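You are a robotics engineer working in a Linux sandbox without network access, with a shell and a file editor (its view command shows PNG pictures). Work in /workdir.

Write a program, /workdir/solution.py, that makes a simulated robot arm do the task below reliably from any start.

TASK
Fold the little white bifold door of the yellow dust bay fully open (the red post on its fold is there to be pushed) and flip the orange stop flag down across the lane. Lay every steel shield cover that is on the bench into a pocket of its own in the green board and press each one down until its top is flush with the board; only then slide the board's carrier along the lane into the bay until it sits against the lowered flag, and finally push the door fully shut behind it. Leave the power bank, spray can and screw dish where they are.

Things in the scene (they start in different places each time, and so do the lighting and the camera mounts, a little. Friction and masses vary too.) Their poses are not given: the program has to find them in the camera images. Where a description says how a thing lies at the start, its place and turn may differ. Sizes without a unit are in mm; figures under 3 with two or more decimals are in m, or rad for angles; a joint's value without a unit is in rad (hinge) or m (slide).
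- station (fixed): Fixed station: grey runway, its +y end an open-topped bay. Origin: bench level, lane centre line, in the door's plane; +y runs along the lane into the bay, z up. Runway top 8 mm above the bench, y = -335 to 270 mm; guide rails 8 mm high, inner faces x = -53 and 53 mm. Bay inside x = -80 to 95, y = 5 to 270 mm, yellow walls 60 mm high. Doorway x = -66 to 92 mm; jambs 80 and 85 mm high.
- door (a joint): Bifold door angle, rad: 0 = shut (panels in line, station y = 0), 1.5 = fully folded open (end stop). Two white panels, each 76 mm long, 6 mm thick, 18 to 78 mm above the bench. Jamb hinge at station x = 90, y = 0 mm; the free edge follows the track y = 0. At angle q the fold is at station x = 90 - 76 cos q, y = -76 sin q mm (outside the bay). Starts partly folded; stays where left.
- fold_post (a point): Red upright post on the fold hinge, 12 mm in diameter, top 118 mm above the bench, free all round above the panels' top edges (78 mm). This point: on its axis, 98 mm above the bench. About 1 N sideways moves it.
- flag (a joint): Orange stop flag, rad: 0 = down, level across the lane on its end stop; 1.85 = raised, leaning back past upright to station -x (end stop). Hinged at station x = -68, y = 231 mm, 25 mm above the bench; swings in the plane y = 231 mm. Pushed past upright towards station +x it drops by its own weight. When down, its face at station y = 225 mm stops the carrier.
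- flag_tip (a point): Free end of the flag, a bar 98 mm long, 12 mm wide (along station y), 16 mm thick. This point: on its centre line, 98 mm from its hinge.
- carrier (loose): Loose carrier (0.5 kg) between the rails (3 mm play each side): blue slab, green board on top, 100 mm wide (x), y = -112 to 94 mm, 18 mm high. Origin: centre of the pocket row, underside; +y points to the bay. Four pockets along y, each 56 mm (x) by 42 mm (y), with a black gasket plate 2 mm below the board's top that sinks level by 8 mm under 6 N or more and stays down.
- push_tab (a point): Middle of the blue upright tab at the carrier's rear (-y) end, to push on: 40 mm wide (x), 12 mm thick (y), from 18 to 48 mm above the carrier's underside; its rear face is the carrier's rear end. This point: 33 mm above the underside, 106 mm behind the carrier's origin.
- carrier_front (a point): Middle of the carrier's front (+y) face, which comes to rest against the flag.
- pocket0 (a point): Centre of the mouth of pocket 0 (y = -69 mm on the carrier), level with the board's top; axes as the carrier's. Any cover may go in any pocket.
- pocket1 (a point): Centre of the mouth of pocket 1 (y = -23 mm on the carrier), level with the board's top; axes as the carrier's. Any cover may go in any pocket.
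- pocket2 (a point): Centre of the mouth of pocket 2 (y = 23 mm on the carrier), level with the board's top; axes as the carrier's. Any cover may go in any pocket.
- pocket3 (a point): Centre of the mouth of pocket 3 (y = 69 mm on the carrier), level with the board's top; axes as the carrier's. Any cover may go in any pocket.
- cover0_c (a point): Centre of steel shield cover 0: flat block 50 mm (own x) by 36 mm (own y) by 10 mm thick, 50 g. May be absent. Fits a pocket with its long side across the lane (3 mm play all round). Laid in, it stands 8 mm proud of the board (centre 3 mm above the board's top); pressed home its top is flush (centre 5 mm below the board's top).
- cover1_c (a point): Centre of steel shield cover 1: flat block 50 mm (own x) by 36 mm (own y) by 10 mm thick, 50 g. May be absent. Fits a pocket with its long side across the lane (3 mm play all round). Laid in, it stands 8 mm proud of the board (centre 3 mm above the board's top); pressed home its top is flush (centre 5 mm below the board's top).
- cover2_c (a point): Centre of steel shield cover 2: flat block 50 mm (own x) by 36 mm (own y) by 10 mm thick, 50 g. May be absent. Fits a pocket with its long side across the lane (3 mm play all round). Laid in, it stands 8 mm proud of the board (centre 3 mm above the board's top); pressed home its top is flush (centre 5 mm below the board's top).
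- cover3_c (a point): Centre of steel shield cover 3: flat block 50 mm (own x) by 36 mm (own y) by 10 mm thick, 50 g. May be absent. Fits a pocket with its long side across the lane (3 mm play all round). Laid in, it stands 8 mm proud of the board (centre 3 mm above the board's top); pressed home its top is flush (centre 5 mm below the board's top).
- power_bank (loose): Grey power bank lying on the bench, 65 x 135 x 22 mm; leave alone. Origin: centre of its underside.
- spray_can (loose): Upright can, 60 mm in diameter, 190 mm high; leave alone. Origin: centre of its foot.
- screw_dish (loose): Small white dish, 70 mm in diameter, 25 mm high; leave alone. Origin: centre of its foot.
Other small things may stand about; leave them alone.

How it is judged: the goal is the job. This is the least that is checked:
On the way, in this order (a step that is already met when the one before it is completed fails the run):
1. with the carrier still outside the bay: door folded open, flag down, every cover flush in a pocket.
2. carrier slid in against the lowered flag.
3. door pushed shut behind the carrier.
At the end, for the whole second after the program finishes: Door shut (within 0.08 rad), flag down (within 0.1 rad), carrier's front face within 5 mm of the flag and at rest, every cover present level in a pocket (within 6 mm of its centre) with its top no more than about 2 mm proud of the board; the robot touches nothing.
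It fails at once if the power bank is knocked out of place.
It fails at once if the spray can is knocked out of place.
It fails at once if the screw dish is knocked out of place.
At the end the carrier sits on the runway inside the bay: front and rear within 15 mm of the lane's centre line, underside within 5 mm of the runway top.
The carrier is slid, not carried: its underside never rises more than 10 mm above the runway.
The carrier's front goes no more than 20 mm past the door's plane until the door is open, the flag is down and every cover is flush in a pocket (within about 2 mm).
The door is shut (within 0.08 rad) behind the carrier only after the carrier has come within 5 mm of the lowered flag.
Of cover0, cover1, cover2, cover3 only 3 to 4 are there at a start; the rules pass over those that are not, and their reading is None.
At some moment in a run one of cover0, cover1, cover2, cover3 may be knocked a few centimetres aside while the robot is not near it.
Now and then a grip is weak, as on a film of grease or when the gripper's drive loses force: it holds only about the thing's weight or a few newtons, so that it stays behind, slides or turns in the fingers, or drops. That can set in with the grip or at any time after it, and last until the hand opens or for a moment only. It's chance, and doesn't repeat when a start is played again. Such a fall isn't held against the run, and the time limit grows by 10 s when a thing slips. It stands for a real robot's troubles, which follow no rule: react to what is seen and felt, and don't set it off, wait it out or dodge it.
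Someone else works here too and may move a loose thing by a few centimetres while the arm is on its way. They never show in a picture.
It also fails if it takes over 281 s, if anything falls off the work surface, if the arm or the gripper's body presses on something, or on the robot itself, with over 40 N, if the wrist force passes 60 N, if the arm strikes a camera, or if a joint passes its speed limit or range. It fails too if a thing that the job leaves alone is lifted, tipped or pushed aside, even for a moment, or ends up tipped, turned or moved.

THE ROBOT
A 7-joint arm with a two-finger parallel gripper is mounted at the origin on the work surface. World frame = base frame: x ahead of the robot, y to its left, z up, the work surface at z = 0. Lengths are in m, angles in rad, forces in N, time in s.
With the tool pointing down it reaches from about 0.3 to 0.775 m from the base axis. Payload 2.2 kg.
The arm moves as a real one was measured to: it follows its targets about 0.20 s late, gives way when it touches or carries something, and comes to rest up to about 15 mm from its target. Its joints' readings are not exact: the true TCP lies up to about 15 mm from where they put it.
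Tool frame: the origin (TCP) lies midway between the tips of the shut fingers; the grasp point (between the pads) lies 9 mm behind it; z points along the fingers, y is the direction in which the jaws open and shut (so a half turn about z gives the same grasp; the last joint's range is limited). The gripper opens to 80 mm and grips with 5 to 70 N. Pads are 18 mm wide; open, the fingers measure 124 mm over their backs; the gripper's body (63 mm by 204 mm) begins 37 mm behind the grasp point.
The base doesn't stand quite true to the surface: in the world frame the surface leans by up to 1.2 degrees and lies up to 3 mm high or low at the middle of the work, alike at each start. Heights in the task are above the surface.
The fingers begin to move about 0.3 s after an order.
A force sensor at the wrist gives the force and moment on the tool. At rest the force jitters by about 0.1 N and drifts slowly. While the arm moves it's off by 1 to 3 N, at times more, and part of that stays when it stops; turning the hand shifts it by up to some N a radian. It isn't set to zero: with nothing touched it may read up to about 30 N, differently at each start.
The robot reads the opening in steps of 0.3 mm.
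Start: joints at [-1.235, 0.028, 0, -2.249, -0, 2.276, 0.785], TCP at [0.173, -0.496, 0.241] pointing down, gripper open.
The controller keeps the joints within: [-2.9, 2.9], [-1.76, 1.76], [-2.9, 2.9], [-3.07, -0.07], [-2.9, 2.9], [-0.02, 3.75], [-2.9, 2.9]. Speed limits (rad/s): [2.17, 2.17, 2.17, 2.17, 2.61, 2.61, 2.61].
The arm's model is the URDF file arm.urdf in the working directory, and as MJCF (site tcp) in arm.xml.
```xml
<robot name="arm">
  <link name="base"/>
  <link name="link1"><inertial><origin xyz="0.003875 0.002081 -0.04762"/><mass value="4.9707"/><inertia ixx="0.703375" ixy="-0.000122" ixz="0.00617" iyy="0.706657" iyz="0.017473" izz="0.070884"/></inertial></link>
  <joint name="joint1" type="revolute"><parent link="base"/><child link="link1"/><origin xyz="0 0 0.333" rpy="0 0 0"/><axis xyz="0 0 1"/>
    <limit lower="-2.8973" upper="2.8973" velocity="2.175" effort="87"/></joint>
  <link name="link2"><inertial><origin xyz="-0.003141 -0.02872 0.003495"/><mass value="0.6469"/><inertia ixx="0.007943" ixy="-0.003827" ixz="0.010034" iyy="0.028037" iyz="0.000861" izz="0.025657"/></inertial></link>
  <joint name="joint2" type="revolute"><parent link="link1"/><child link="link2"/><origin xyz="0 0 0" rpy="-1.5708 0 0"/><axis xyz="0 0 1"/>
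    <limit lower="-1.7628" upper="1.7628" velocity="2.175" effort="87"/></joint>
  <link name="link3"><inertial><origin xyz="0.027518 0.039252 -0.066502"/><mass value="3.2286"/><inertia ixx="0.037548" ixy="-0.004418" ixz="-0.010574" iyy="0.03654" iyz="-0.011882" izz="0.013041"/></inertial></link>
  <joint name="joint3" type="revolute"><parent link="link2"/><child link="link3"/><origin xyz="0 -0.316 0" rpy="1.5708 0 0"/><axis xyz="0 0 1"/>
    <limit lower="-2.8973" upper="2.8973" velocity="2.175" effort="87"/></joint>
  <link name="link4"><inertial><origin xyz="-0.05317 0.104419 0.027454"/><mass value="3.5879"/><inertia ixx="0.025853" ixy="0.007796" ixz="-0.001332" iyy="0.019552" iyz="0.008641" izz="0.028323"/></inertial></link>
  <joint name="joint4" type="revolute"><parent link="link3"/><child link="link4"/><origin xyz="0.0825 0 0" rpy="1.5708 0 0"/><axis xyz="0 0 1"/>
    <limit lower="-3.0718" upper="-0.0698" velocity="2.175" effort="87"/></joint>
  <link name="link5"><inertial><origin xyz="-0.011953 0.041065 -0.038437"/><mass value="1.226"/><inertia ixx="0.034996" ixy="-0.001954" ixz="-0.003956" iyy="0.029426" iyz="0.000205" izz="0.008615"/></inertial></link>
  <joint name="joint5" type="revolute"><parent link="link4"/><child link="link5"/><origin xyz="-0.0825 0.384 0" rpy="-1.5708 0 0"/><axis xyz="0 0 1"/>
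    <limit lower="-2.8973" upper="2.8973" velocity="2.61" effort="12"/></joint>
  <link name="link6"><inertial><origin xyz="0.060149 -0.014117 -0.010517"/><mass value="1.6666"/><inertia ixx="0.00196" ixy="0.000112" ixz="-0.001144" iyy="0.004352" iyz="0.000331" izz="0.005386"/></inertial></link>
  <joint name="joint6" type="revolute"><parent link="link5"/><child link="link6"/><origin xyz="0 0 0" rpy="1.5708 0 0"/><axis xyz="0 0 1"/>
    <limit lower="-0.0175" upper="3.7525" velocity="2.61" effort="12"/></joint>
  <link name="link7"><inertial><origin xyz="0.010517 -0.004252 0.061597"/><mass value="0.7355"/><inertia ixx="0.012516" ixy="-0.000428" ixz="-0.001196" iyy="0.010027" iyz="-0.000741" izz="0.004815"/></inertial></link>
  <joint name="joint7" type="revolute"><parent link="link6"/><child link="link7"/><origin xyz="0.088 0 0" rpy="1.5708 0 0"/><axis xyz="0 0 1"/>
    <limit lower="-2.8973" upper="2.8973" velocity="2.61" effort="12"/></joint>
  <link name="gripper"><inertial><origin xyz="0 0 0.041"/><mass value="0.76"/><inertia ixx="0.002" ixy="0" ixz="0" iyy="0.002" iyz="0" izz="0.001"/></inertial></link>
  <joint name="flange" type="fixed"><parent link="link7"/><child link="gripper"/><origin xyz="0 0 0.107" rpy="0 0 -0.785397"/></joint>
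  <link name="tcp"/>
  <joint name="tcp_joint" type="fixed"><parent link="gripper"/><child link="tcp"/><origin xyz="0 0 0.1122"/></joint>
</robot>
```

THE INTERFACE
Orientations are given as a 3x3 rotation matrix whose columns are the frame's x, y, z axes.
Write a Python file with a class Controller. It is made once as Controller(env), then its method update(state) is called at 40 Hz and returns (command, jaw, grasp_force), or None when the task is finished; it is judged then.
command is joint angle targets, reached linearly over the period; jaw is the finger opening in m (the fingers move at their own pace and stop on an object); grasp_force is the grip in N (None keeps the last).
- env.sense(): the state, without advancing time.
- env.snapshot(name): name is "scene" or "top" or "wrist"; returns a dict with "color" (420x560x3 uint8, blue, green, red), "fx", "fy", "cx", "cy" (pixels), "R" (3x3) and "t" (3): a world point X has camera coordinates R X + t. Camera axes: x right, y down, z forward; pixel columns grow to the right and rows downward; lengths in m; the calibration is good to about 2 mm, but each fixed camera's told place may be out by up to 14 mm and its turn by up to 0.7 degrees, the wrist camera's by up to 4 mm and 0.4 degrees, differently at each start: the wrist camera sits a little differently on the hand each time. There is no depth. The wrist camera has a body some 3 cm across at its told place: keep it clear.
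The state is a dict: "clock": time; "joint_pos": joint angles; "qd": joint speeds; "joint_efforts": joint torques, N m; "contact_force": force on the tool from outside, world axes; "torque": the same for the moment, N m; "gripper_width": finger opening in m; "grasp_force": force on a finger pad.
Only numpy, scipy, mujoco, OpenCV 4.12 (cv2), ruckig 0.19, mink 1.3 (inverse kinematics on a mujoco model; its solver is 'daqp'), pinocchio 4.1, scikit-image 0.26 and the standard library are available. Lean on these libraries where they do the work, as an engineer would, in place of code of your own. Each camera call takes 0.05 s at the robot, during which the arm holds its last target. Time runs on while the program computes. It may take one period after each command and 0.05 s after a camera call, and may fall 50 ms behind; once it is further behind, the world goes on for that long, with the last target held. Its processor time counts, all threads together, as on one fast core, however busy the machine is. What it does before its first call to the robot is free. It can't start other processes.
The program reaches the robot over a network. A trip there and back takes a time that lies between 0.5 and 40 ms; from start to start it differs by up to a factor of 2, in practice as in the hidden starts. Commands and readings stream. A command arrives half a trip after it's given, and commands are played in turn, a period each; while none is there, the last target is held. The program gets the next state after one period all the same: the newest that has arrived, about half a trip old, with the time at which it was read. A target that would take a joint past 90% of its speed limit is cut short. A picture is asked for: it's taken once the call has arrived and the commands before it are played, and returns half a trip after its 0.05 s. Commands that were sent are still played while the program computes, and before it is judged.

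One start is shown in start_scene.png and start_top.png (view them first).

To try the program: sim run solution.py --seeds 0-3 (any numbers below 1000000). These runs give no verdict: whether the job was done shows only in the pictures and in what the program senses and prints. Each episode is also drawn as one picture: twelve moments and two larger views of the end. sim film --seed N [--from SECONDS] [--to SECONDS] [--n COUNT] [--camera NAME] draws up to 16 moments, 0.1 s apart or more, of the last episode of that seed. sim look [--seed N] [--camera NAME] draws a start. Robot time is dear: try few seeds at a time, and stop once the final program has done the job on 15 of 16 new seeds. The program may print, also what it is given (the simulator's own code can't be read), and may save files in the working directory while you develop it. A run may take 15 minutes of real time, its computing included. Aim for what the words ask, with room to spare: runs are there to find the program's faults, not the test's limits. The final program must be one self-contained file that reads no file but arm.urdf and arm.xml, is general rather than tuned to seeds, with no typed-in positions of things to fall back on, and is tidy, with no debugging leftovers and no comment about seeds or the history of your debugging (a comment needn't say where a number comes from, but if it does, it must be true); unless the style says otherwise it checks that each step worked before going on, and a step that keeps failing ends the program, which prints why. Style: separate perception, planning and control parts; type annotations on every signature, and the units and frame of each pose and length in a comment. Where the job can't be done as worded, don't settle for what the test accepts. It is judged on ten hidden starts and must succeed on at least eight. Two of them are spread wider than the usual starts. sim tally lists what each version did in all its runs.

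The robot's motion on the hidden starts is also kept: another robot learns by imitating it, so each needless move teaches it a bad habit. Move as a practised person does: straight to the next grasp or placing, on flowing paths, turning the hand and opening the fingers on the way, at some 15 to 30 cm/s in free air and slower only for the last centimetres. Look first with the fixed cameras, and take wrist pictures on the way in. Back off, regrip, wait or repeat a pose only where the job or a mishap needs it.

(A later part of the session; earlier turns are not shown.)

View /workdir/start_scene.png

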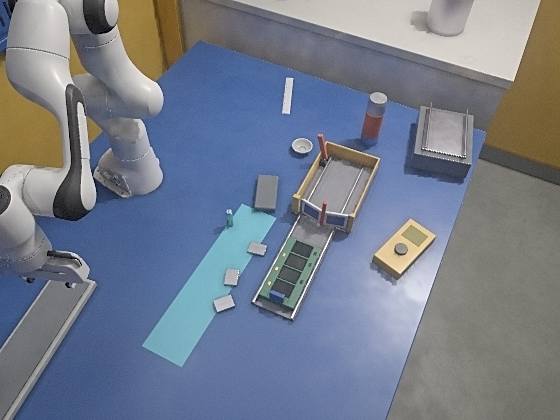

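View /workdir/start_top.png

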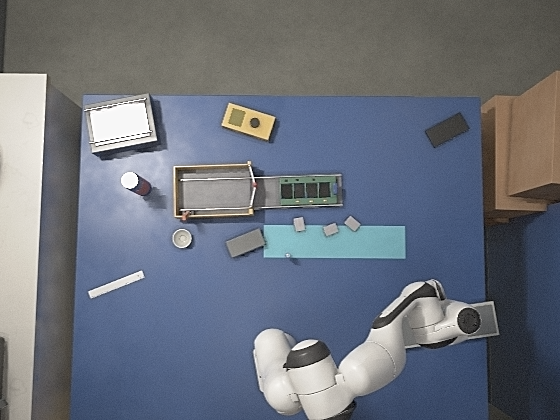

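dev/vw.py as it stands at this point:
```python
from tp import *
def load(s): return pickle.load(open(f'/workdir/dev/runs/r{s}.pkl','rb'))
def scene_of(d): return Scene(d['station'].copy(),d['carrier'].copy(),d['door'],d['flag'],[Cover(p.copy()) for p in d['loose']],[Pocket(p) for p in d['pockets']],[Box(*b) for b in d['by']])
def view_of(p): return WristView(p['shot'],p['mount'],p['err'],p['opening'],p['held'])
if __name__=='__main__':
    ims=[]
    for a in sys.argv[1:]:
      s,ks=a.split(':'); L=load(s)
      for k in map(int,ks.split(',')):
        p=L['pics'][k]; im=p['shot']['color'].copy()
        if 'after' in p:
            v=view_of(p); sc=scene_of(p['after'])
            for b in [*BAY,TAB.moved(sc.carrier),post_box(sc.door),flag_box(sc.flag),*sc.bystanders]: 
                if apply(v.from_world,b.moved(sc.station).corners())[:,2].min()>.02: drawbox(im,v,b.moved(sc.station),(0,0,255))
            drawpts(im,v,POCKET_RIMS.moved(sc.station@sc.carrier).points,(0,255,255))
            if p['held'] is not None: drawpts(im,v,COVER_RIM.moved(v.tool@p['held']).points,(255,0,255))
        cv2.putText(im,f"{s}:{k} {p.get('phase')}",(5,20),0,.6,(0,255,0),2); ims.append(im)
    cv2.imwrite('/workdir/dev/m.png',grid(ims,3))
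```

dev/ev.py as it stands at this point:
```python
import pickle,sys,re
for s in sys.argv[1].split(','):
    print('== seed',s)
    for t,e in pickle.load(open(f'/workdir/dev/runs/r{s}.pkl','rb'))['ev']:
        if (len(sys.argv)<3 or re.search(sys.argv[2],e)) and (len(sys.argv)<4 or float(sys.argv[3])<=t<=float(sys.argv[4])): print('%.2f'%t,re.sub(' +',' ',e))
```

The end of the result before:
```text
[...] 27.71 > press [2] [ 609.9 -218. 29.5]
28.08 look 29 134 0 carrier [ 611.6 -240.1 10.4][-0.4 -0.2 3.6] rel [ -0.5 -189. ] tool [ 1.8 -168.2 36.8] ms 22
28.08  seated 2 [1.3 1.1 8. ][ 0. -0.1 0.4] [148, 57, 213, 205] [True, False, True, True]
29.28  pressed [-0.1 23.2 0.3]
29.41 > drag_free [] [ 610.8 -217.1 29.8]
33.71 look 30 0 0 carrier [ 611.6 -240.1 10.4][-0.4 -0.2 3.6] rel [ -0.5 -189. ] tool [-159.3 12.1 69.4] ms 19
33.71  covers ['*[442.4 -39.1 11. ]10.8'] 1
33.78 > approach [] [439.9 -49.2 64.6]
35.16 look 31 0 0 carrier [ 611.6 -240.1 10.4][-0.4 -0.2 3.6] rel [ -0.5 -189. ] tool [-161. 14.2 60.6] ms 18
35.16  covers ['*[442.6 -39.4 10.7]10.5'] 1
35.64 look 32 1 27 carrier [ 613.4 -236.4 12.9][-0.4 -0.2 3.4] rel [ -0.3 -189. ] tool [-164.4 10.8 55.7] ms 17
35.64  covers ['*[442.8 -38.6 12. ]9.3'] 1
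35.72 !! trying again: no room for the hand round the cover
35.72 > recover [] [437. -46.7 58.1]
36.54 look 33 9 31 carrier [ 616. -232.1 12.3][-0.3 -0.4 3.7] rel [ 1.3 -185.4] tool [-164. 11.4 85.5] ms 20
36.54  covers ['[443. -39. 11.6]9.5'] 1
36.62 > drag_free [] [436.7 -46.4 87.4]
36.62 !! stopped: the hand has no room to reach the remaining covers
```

```bash
cd /workdir && cat > dev/t13.py <<'E'
from vw import *
class Env:
    def __init__(s,d): s.d=d
    def snapshot(s,n): return s.d[n]
arm=Arm(D[0]['st']); sk=arm.skeleton()
for s in range(20,74): D.append({**D[0],'top':{**D[0]['top'],'color':cv2.imread(f'dev/looks/top_{s}.png')}})
rng=np.random.default_rng(0)
def solve(sc,hand):
    o=[]; yaw=-1.57; here=np.array([.17,-.5])
    while sc.loose:
        for c in sorted(sc.loose,key=lambda c:norm((sc.station@c.pose)[:2,3]-here)):
            g=plan_grasp(sc,hand,c,yaw,FAIR_ROOM)
            if g: break
        if g:
            sc.loose.remove(c); p=plan_placing(sc,hand,Obstacles(sc.obstacles()),g.held,g.width,g.coords[3],True)
            if not p: return o+['NOPLACE']
            co=lay_in_coords(sc,p.pocket,p.turn,g.held); o.append('%d>%d(%.1f,%.1f)'%(g.width*1000,p.pocket,g.coords[3]-yaw,co[3]-g.coords[3])); yaw=co[3]; here=co[:2]; sc.pockets[p.pocket]=Pocket.FLUSH
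        else:
            t=time.process_time()
            for c in sc.loose:
                d=plan_drag(sc,hand,c,yaw)
                if d: break
            if not d: return o+['NONE'+str((c.pose[:2,3]*1000).round())+'%.0f'%(57.3*wrap(yaw_of(c.pose),np.pi))]
            o.append('DRAG%s(%.1f,%.2f,%.2fs)'%(((d[1]-d[0])[:2]*1000).round(),d[0][3]-yaw,norm(d[0][4:]),time.process_time()-t)); yaw=d[1][3]
            c.pose=inverse(sc.station)@rigid(d[1][:3]-d[0][:3])@sc.station@c.pose
    return o
import copy
S=[]
for s,d in enumerate(D):
    if s>=20: Eyes.FIXED=('top',)
    e=Eyes(Env(d),arm.tool,sk,.0804); sc=e.scene; hand=Hand(e.mount[:3,3])
    if s>=20: sc.bystanders=[b for b in sc.bystanders if b.high[2]<.05 or norm((sc.station@b.pose)[:2,3]-(.355,-.035))<.035]
    S.append(copy.deepcopy(sc))
    if len(sys.argv)<2: print(s,*solve(sc,hand))
if len(sys.argv)>1:
    P=np.array([c.pose[:2,3] for sc in S for c in sc.loose]); print(P.min(0),P.max(0)); print(np.sort(P[:,0])[-12:],np.sort(P[:,1])[-12:])
    n=bad=dr=0
    for k in range(3):
      for s,sc in enumerate(copy.deepcopy(S)):
        for c in sc.loose:
            for _ in range(20):
                p=planar(*(c.pose[:3,3]+np.r_[rng.uniform(-.03,.03,2),0]),rng.uniform(-3,3))
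                if Obstacles(sc.obstacles(without=c)).clearance(apply(p,Hand.HELD))>.004: c.pose=p; break
        o=solve(sc,hand); n+=1; dr+=any('DRAG' in x for x in o)
        if 'NO' in o[-1]: bad+=1; print(s,*o)
    print(n,dr,bad)
E
python dev/t13.py; python dev/t13.py 1
```

```text
0 50>3(0.5,-0.6) 36>2(1.2,0.3) 36>1(1.4,-1.4) DRAG[ -6. -60.](0.4,0.00,0.05s) 50>0(-0.6,-1.4)
1 50>3(1.6,-1.5) 50>0(1.4,-1.4) 50>2(1.2,-1.2) 50>1(-0.8,0.8)
2 50>3(0.2,-0.3) 50>0(-0.7,0.7) 36>2(1.8,-0.2) 36>1(-0.4,0.4)
3 50>3(1.9,-1.9) 50>0(0.5,-0.5) 50>2(0.1,-0.1) 50>1(0.4,-0.4)
4 50>3(-0.1,-0.0) 50>2(-0.3,0.3) 50>1(2.1,-2.1)
5 50>3(-0.1,0.1) 50>0(0.8,-0.8) 50>2(0.2,-0.2) 36>1(5.1,-3.5)
6 50>3(1.7,-1.7) 50>2(1.2,-1.2) 50>1(-1.1,1.1)
7 50>3(1.0,-1.1) 50>0(-0.5,0.5) 50>2(-0.8,0.8) 50>1(-0.8,0.8)
8 50>3(0.0,0.0) 50>0(-0.7,0.7) 50>2(1.9,-1.9) 50>1(1.0,-1.0)
9 50>3(-1.1,1.1) 50>0(0.8,-0.8) 50>2(1.4,-1.4) DRAG[  4. -90.](1.2,0.25,0.08s) 50>1(1.2,-2.3)
10 50>3(0.9,-1.0) 50>0(1.4,-1.4) 50>2(1.6,-1.6) DRAG[ -3. -35.](1.2,0.25,0.06s) 50>1(1.1,-2.3)
11 50>3(0.8,-0.9) 50>0(-0.1,0.1) 50>2(-0.0,0.0) 50>1(0.3,-0.3)
12 50>3(0.3,-0.4) 50>2(1.0,-1.0) 36>1(-0.1,1.7)
13 50>3(0.5,-0.6) 36>2(1.6,-0.1) 50>0(0.8,-2.3) 50>1(1.8,-1.8)
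14 50>3(1.3,-1.2) 36>2(-0.1,1.7) 50>0(-1.4,-0.2) 50>1(0.9,-0.9)
15 50>3(1.4,-1.5) 50>0(1.6,-1.6) 50>2(1.2,-1.2) 50>1(0.9,-0.9)
16 50>3(-0.8,0.8) 50>0(0.1,-0.1) 50>2(0.3,-0.3) 50>1(-0.6,0.6)
17 50>3(-0.9,0.9) 50>0(5.2,-5.2) 50>2(-0.1,0.1) DRAG[ -1. -35.](0.4,0.00,0.06s) 50>1(-0.8,0.4)
18 50>3(-0.3,0.2) 36>2(1.2,0.3) 36>1(-0.3,0.3) DRAG[ 22. -27.](-0.0,0.25,0.05s) 50>0(-1.9,0.3)
19 50>3(-0.1,0.0) 50>2(0.8,-0.8) 50>1(0.8,-0.8)
20 50>3(-0.3,0.3) 50>0(1.2,-1.2) 50>2(0.3,-0.3) 36>1(1.5,0.0)
21 50>3(0.8,-0.9) 50>0(2.0,-2.0) 36>2(1.9,-0.4) 50>1(-1.3,-0.3)
22 50>3(2.0,-1.9) 36>2(1.4,0.2) 50>0(-0.2,-1.4) 50>1(-0.7,0.7)
23 50>3(-0.4,0.3) 50>0(1.8,-1.8) 50>2(2.1,-2.1) 50>1(1.3,-1.3)
24 50>3(-0.4,0.3) 50>2(0.5,-0.5) 50>1(0.9,-0.9)
25 50>3(1.2,-1.2) 50>2(0.2,-0.2) 50>1(1.9,-1.9)
26 50>3(-0.4,0.5) 50>2(2.0,-2.0) 50>1(0.2,-0.2)
27 50>3(0.4,-0.5) 36>2(1.4,0.1) 50>0(-0.2,-1.4) DRAG[-26. -23.](0.0,0.00,0.04s) 50>1(2.2,-2.2)
28 50>3(-0.4,0.3) 50>0(1.4,-1.4) 50>2(1.5,-1.5) 50>1(4.6,-4.6)
29 50>3(-0.2,0.2) 36>2(1.7,-0.1) 50>1(-1.7,0.1)
30 50>3(0.2,-0.1) 50>0(1.5,-1.5) 50>2(1.4,-1.4) DRAG[-26.  24.](1.6,0.25,0.05s) 50>1(1.2,-2.7)
31 50>3(-0.7,0.7) 50>2(0.4,-0.4) 50>1(0.2,-0.2)
32 50>3(0.1,-0.1) 36>2(1.1,0.5) DRAG[-25. -24.](0.4,0.00,0.06s) 36>1(0.9,-1.3)
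33 50>3(1.6,-1.7) 50>2(1.2,-1.2) 50>1(1.2,-1.2)
34 50>3(-0.9,0.9) 50>0(-0.1,0.1) 50>2(1.0,-1.0) 50>1(0.4,-0.4)
35 50>3(0.3,-0.2) 50>0(-0.4,0.4) 50>2(0.8,-0.8) 50>1(0.1,-0.1)
36 50>3(-0.3,0.3) 50>0(1.5,-1.5) 50>2(-0.2,0.2) DRAG[-35.   2.](1.6,0.25,0.04s) 50>1(-0.4,-1.1)
37 50>3(-1.1,1.1) 50>2(1.9,-1.9) 50>1(0.1,-0.1)
38 50>3(-0.3,0.3) 50>0(-0.6,0.6) 50>2(2.1,-2.1) 50>1(1.7,-1.7)
39 50>3(-0.6,0.6) 50>2(0.5,-0.5) 50>1(1.8,-1.8)
40 50>3(0.7,-0.8) 50>2(1.9,-1.9) 50>1(-0.6,0.6)
41 50>3(-0.8,0.9) 50>2(1.5,-1.5) 50>1(1.2,-1.2)
42 50>3(1.1,-1.1) 50>0(0.9,-0.9) 50>2(-0.0,0.0) 36>1(2.3,-0.7)
43 50>3(-0.3,0.3) 50>0(1.7,-1.7) 36>2(2.0,-0.5) 50>1(-0.9,-0.6)
44 50>3(-0.6,0.7) 50>2(1.0,-1.0) 50>1(0.8,-0.8)
45 50>3(-0.3,0.3) 50>2(0.1,-0.1) 50>1(0.7,-0.7)
46 50>3(0.4,-0.4) 50>2(-0.6,0.6) 36>1(1.9,-0.3)
47 50>3(0.5,-0.6) 50>0(0.1,-0.1) 50>2(-0.3,0.3) 36>1(1.8,-0.3)
48 50>3(0.7,-0.7) 50>2(0.6,-0.6) 36>1(1.6,-0.0)
49 50>3(1.6,-1.5) 50>0(0.2,-0.2) 50>2(-0.0,0.0) 50>1(-0.4,0.4)
50 50>3(-0.7,0.8) 36>2(4.9,-3.3) 50>1(-1.7,0.1)
51 50>3(0.1,-0.2) 50>2(0.3,-0.3) 50>1(1.8,-1.8)
52 50>3(0.8,-0.9) 50>2(1.4,-1.4) 50>1(2.0,-2.0)
53 50>3(-0.3,0.4) 50>0(1.0,-1.0) 50>2(-0.1,0.1) 50>1(0.8,-0.8)
54 50>3(-0.9,0.9) 50>0(0.6,-0.6) 50>2(1.9,-1.9) 50>1(1.8,-1.8)
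55 50>3(0.9,-1.0) 50>0(2.0,-2.0) 50>2(0.6,-0.6) 50>1(1.3,-1.3)
56 50>3(2.0,-1.9) 50>2(-0.6,0.6) 50>1(0.8,-0.8)
57 50>3(1.5,-1.5) 50>0(1.7,-1.7) 50>2(2.0,-2.0) 50>1(2.0,-2.0)
58 50>3(1.3,-1.4) 50>2(0.0,-0.0) 36>1(1.7,-0.1)
59 50>3(0.4,-0.5) 50>2(0.2,-0.2) 50>1(0.3,-0.3)
60 50>3(-0.7,0.7) 50>0(0.7,-0.7) 50>2(0.8,-0.8) 50>1(0.2,-0.2)
61 50>3(-0.1,0.1) 50>2(2.3,-2.3) 50>1(-0.3,0.3)
62 50>3(1.6,-1.6) 50>0(1.5,-1.5) 50>2(-1.0,1.0) 50>1(4.8,-4.8)
63 50>3(-0.6,0.6) 50>0(2.8,-2.8) 50>2(2.1,-2.1) 50>1(1.6,-1.6)
64 50>3(-0.7,0.7) 50>2(-0.4,0.4) DRAG[ -1. -35.](-0.4,0.00,0.07s) 36>1(2.9,-0.9)
65 50>3(1.1,-1.2) 50>2(2.0,-2.0) 36>1(1.7,-0.1)
66 50>3(0.0,-0.0) 50>2(2.1,-2.1) 50>1(1.5,-1.5)
67 50>3(1.8,-1.9) 50>2(1.7,-1.7) 50>1(-0.9,0.9)
68 50>3(-0.4,0.5) 50>2(1.8,-1.8) 36>1(1.9,-0.3)
69 50>3(0.5,-0.5) 50>0(2.1,-2.1) 50>2(1.0,-1.0) 50>1(-0.2,0.2)
70 50>3(0.9,-0.8) 50>0(1.5,-1.5) 50>2(1.8,-1.8) DRAG[-26.  23.](1.6,0.25,0.06s) 50>1(0.8,-2.3)
71 50>3(1.6,-1.6) 50>2(0.9,-0.9) 50>1(0.0,-0.0)
72 50>3(0.4,-0.5) 50>0(-0.0,0.0) 50>2(-0.6,0.6) 50>1(0.1,-0.1)
73 50>3(-0.6,0.7) 50>2(1.4,-1.4) 36>1(1.6,-0.0)
[-0.3  -0.62] [-0.01  0.09]
[-0.05 -0.05 -0.04 -0.04 -0.03 -0.03 -0.03 -0.03 -0.02 -0.02 -0.01 -0.01] [-0.03 -0.01 -0.    0.    0.01  0.01  0.02  0.02  0.02  0.03  0.04  0.09]
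222 33 0
```

```bash
cd /workdir && cat dev/vw.py; python dev/vw.py 9:25,26,27,28; for s in 0 1 3 9 17; do python dev/ev.py $s held | awk '{print}' | head -60; done
```

View /workdir/dev/m.png

```text
from tp import *
def load(s): return pickle.load(open(f'/workdir/dev/runs/r{s}.pkl','rb'))
def scene_of(d): return Scene(d['station'].copy(),d['carrier'].copy(),d['door'],d['flag'],[Cover(p.copy()) for p in d['loose']],[Pocket(p) for p in d['pockets']],[Box(*b) for b in d['by']])
def view_of(p): return WristView(p['shot'],p['mount'],p['err'],p['opening'],p['held'])
if __name__=='__main__':
    ims=[]
    for a in sys.argv[1:]:
      s,ks=a.split(':'); L=load(s)
      for k in map(int,ks.split(',')):
        p=L['pics'][k]; im=p['shot']['color'].copy()
        if 'after' in p:
            v=view_of(p); sc=scene_of(p['after'])
            for b in [*BAY,TAB.moved(sc.carrier),post_box(sc.door),flag_box(sc.flag),*sc.bystanders]: 
                if apply(v.from_world,b.moved(sc.station).corners())[:,2].min()>.02: drawbox(im,v,b.moved(sc.station),(0,0,255))
            drawpts(im,v,POCKET_RIMS.moved(sc.station@sc.carrier).points,(0,255,255))
            if p['held'] is not None: drawpts(im,v,COVER_RIM.moved(v.tool@p['held']).points,(255,0,255))
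        cv2.putText(im,f"{s}:{k} {p.get('phase')}",(5,20),0,.6,(0,255,0),2); ims.append(im)
    cv2.imwrite('/workdir/dev/m.png',grid(ims,3))
== seed 0
3.77  held [-0.4 0. -9.2] ('[-0.8 -0.5 -9.2]', 0.1, -0.0)
5.33  held [-0.8 -0.5 -9.2] ('[-0.7 -0.3 -8.2]', 0.8, 0.1)
5.78  held [-0.8 -0.5 -9.2] ('[-0.8 -0.1 -7.9]', 0.4, 0.2)
14.91  held [-12.8 0. -8.6] None
16.13  held [-12.8 0. -8.6] ('[-6.1 -0.3 -7.3]', 4.6, 0.2)
16.59  held [-12.8 0. -8.6] ('[-12.8 -0.3 -7. ]', 0.4, 0.3)
16.94  held [-12.8 0. -8.6] ('[-12.8 -0.3 -7. ]', 0.4, 0.3)
22.99  held [-0.3 0. -5.6] ('[ 1.3 1.1 -5.5]', 0.5, -0.2)
23.07  held [ 1.3 1.1 -5.5] ('[ 1.3 1.2 -5.5]', 0.6, -0.3)
23.23  held [ 1.3 1.1 -5.5] ('[ 1.3 1.2 -5.5]', 0.6, -0.2)
29.35  held [-0.3 0. -7.9] ('[ 0.2 0.4 -7.8]', 0.1, -0.1)
29.98  held [ 0.2 0.4 -7.8] ('[ 0.2 0.6 -7.9]', 0.1, 0.4)
30.43  held [ 0.2 0.4 -7.8] ('[ 0.1 0.2 -7.5]', 0.6, 0.2)
41.42  held [ 8.7 0. -8.1] ('[ 9.7 0.7 -8. ]', 0.0, -0.1)
42.67  held [ 9.7 0.7 -8. ] ('[ 9.3 1.1 -8.6]', 1.9, 0.2)
43.12  held [ 9.7 0.7 -8. ] ('[ 7.6 0. -6. ]', 2.5, 0.1)
== seed 1
4.80  held [-0.1 -0. -7.7] ('[ 0.8 -0.1 -7. ]', 0.2, -0.0)
6.55  held [-0.1 -0. -7.7] ('[ 2. 0.2 -7.4]', 0.2, -0.4)
6.88  held [-0.1 -0. -7.7] ('[ 2.1 0.1 -2.5]', 0.2, -0.4)
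13.53  held [-0.3 0. -8.4] ('[-1.8 -0.1 -5. ]', 2.0, -0.4)
14.08  held [-0.3 0. -8.4] ('[ 2.5 -0.1 -11.8]', 3.2, -0.4)
20.66  held [-0.6 0. -8.1] ('[-1.7 -0.1 -7.8]', 0.2, -0.3)
21.21  held [-0.6 0. -8.1] ('[-0.5 0.2 -8.1]', 0.2, -0.1)
30.12  held [ 0.2 0. -9.1] ('[-0.6 0.2 -9.5]', 0.1, -0.5)
30.67  held [ 0.2 0. -9.1] ('[-1. 0.2 -9.3]', 0.1, -0.2)
== seed 3
4.58  held [-0.5 0. -8.6] ('[-1.1 -0.1 -8. ]', 0.1, 0.0)
5.13  held [-0.5 0. -8.6] ('[-0.5 0.4 -9.1]', 0.3, 0.1)
5.56  held [-0.5 0. -8.6] ('[-0.5 0.3 -9.1]', 0.3, 0.1)
13.13  held [-0.5 -0. -8. ] ('[ 0.8 0.3 -8.5]', 0.4, 0.5)
13.68  held [-0.5 -0. -8. ] ('[ 0.5 0.3 -8.3]', 0.3, 0.3)
20.77  held [-0.7 0. -8.7] ('[-1.6 0.1 -8.1]', 0.2, -0.1)
21.32  held [-0.7 0. -8.7] ('[-1.7 0. -8. ]', 0.2, -0.1)
31.93  held [-0.8 0. -8.9] ('[-2.1 0. -8.2]', 0.1, 0.0)
32.48  held [-0.8 0. -8.9] ('[-2. 0.2 -7.9]', 0.1, -0.2)
== seed 9
3.82  held [ 0.3 0. -7.9] ('[ 0.3 0.6 -7.9]', 0.3, -1.0)
5.02  held [ 0.3 0.6 -7.9] ('[-0.4 0.1 -6.9]', 1.8, -0.4)
5.47  held [ 0.3 0.6 -7.9] ('[ 0.1 0.6 -8. ]', 0.9, -0.2)
5.94  held [ 0.3 0.6 -7.9] ('[ 0.1 0.6 -8. ]', 1.0, -0.3)
12.35  held [ 8.7 -0. -7.9] ('[ 8.9 -0.5 -7.9]', 0.1, -0.0)
13.70  held [ 8.9 -0.5 -7.9] ('[ 8.5 -0.5 -8. ]', 2.4, -0.6)
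14.15  held [ 8.9 -0.5 -7.9] ('[ 8.6 -0.4 -7.9]', 1.7, -0.5)
20.50  held [-0.5 0. -8.6] ('[-0.3 0.2 -8.6]', 0.1, -0.3)
23.96  held [-0.5 -0. -9. ] ('[-0.7 0.1 -9. ]', 0.1, 0.0)
24.88  held [-0.7 0.1 -9. ] ('[-1.1 -0.4 -9.3]', 2.2, 0.0)
25.33  held [-0.7 0.1 -9. ] ('[ -1.7 -0.5 -11.7]', 14.9, 1.2)
25.93  held [-0.7 0.1 -9. ] ('[-1. 0.1 -8.1]', 1.6, -0.0)
26.63  held [-0.7 0.1 -9. ] ('[-0.8 0.1 -8.8]', 0.3, 0.1)
== seed 17
3.40  held [-0. 0. -8.3] ('[-2.4 0.2 -8.3]', 0.1, -0.9)
4.71  held [-2.4 0.2 -8.3] ('[-2.3 0.1 -7.9]', 0.9, -0.5)
5.16  held [-2.4 0.2 -8.3] ('[-2.5 0.1 -7.5]', 0.2, -0.2)
5.46  held [-2.4 0.2 -8.3] ('[-4. 0.1 -6.6]', 0.6, -0.7)
12.26  held [-0.1 0. -8.9] ('[-0.8 0.2 -8.9]', 0.1, 0.4)
13.31  held [-0.8 0.2 -8.9] ('[-0.9 0.3 -8.4]', 0.4, 0.6)
13.76  held [-0.8 0.2 -8.9] ('[-0.9 0.3 -8.4]', 0.4, 0.6)
14.11  held [-0.8 0.2 -8.9] ('[-0.9 0.2 -8.4]', 0.4, 0.6)
```

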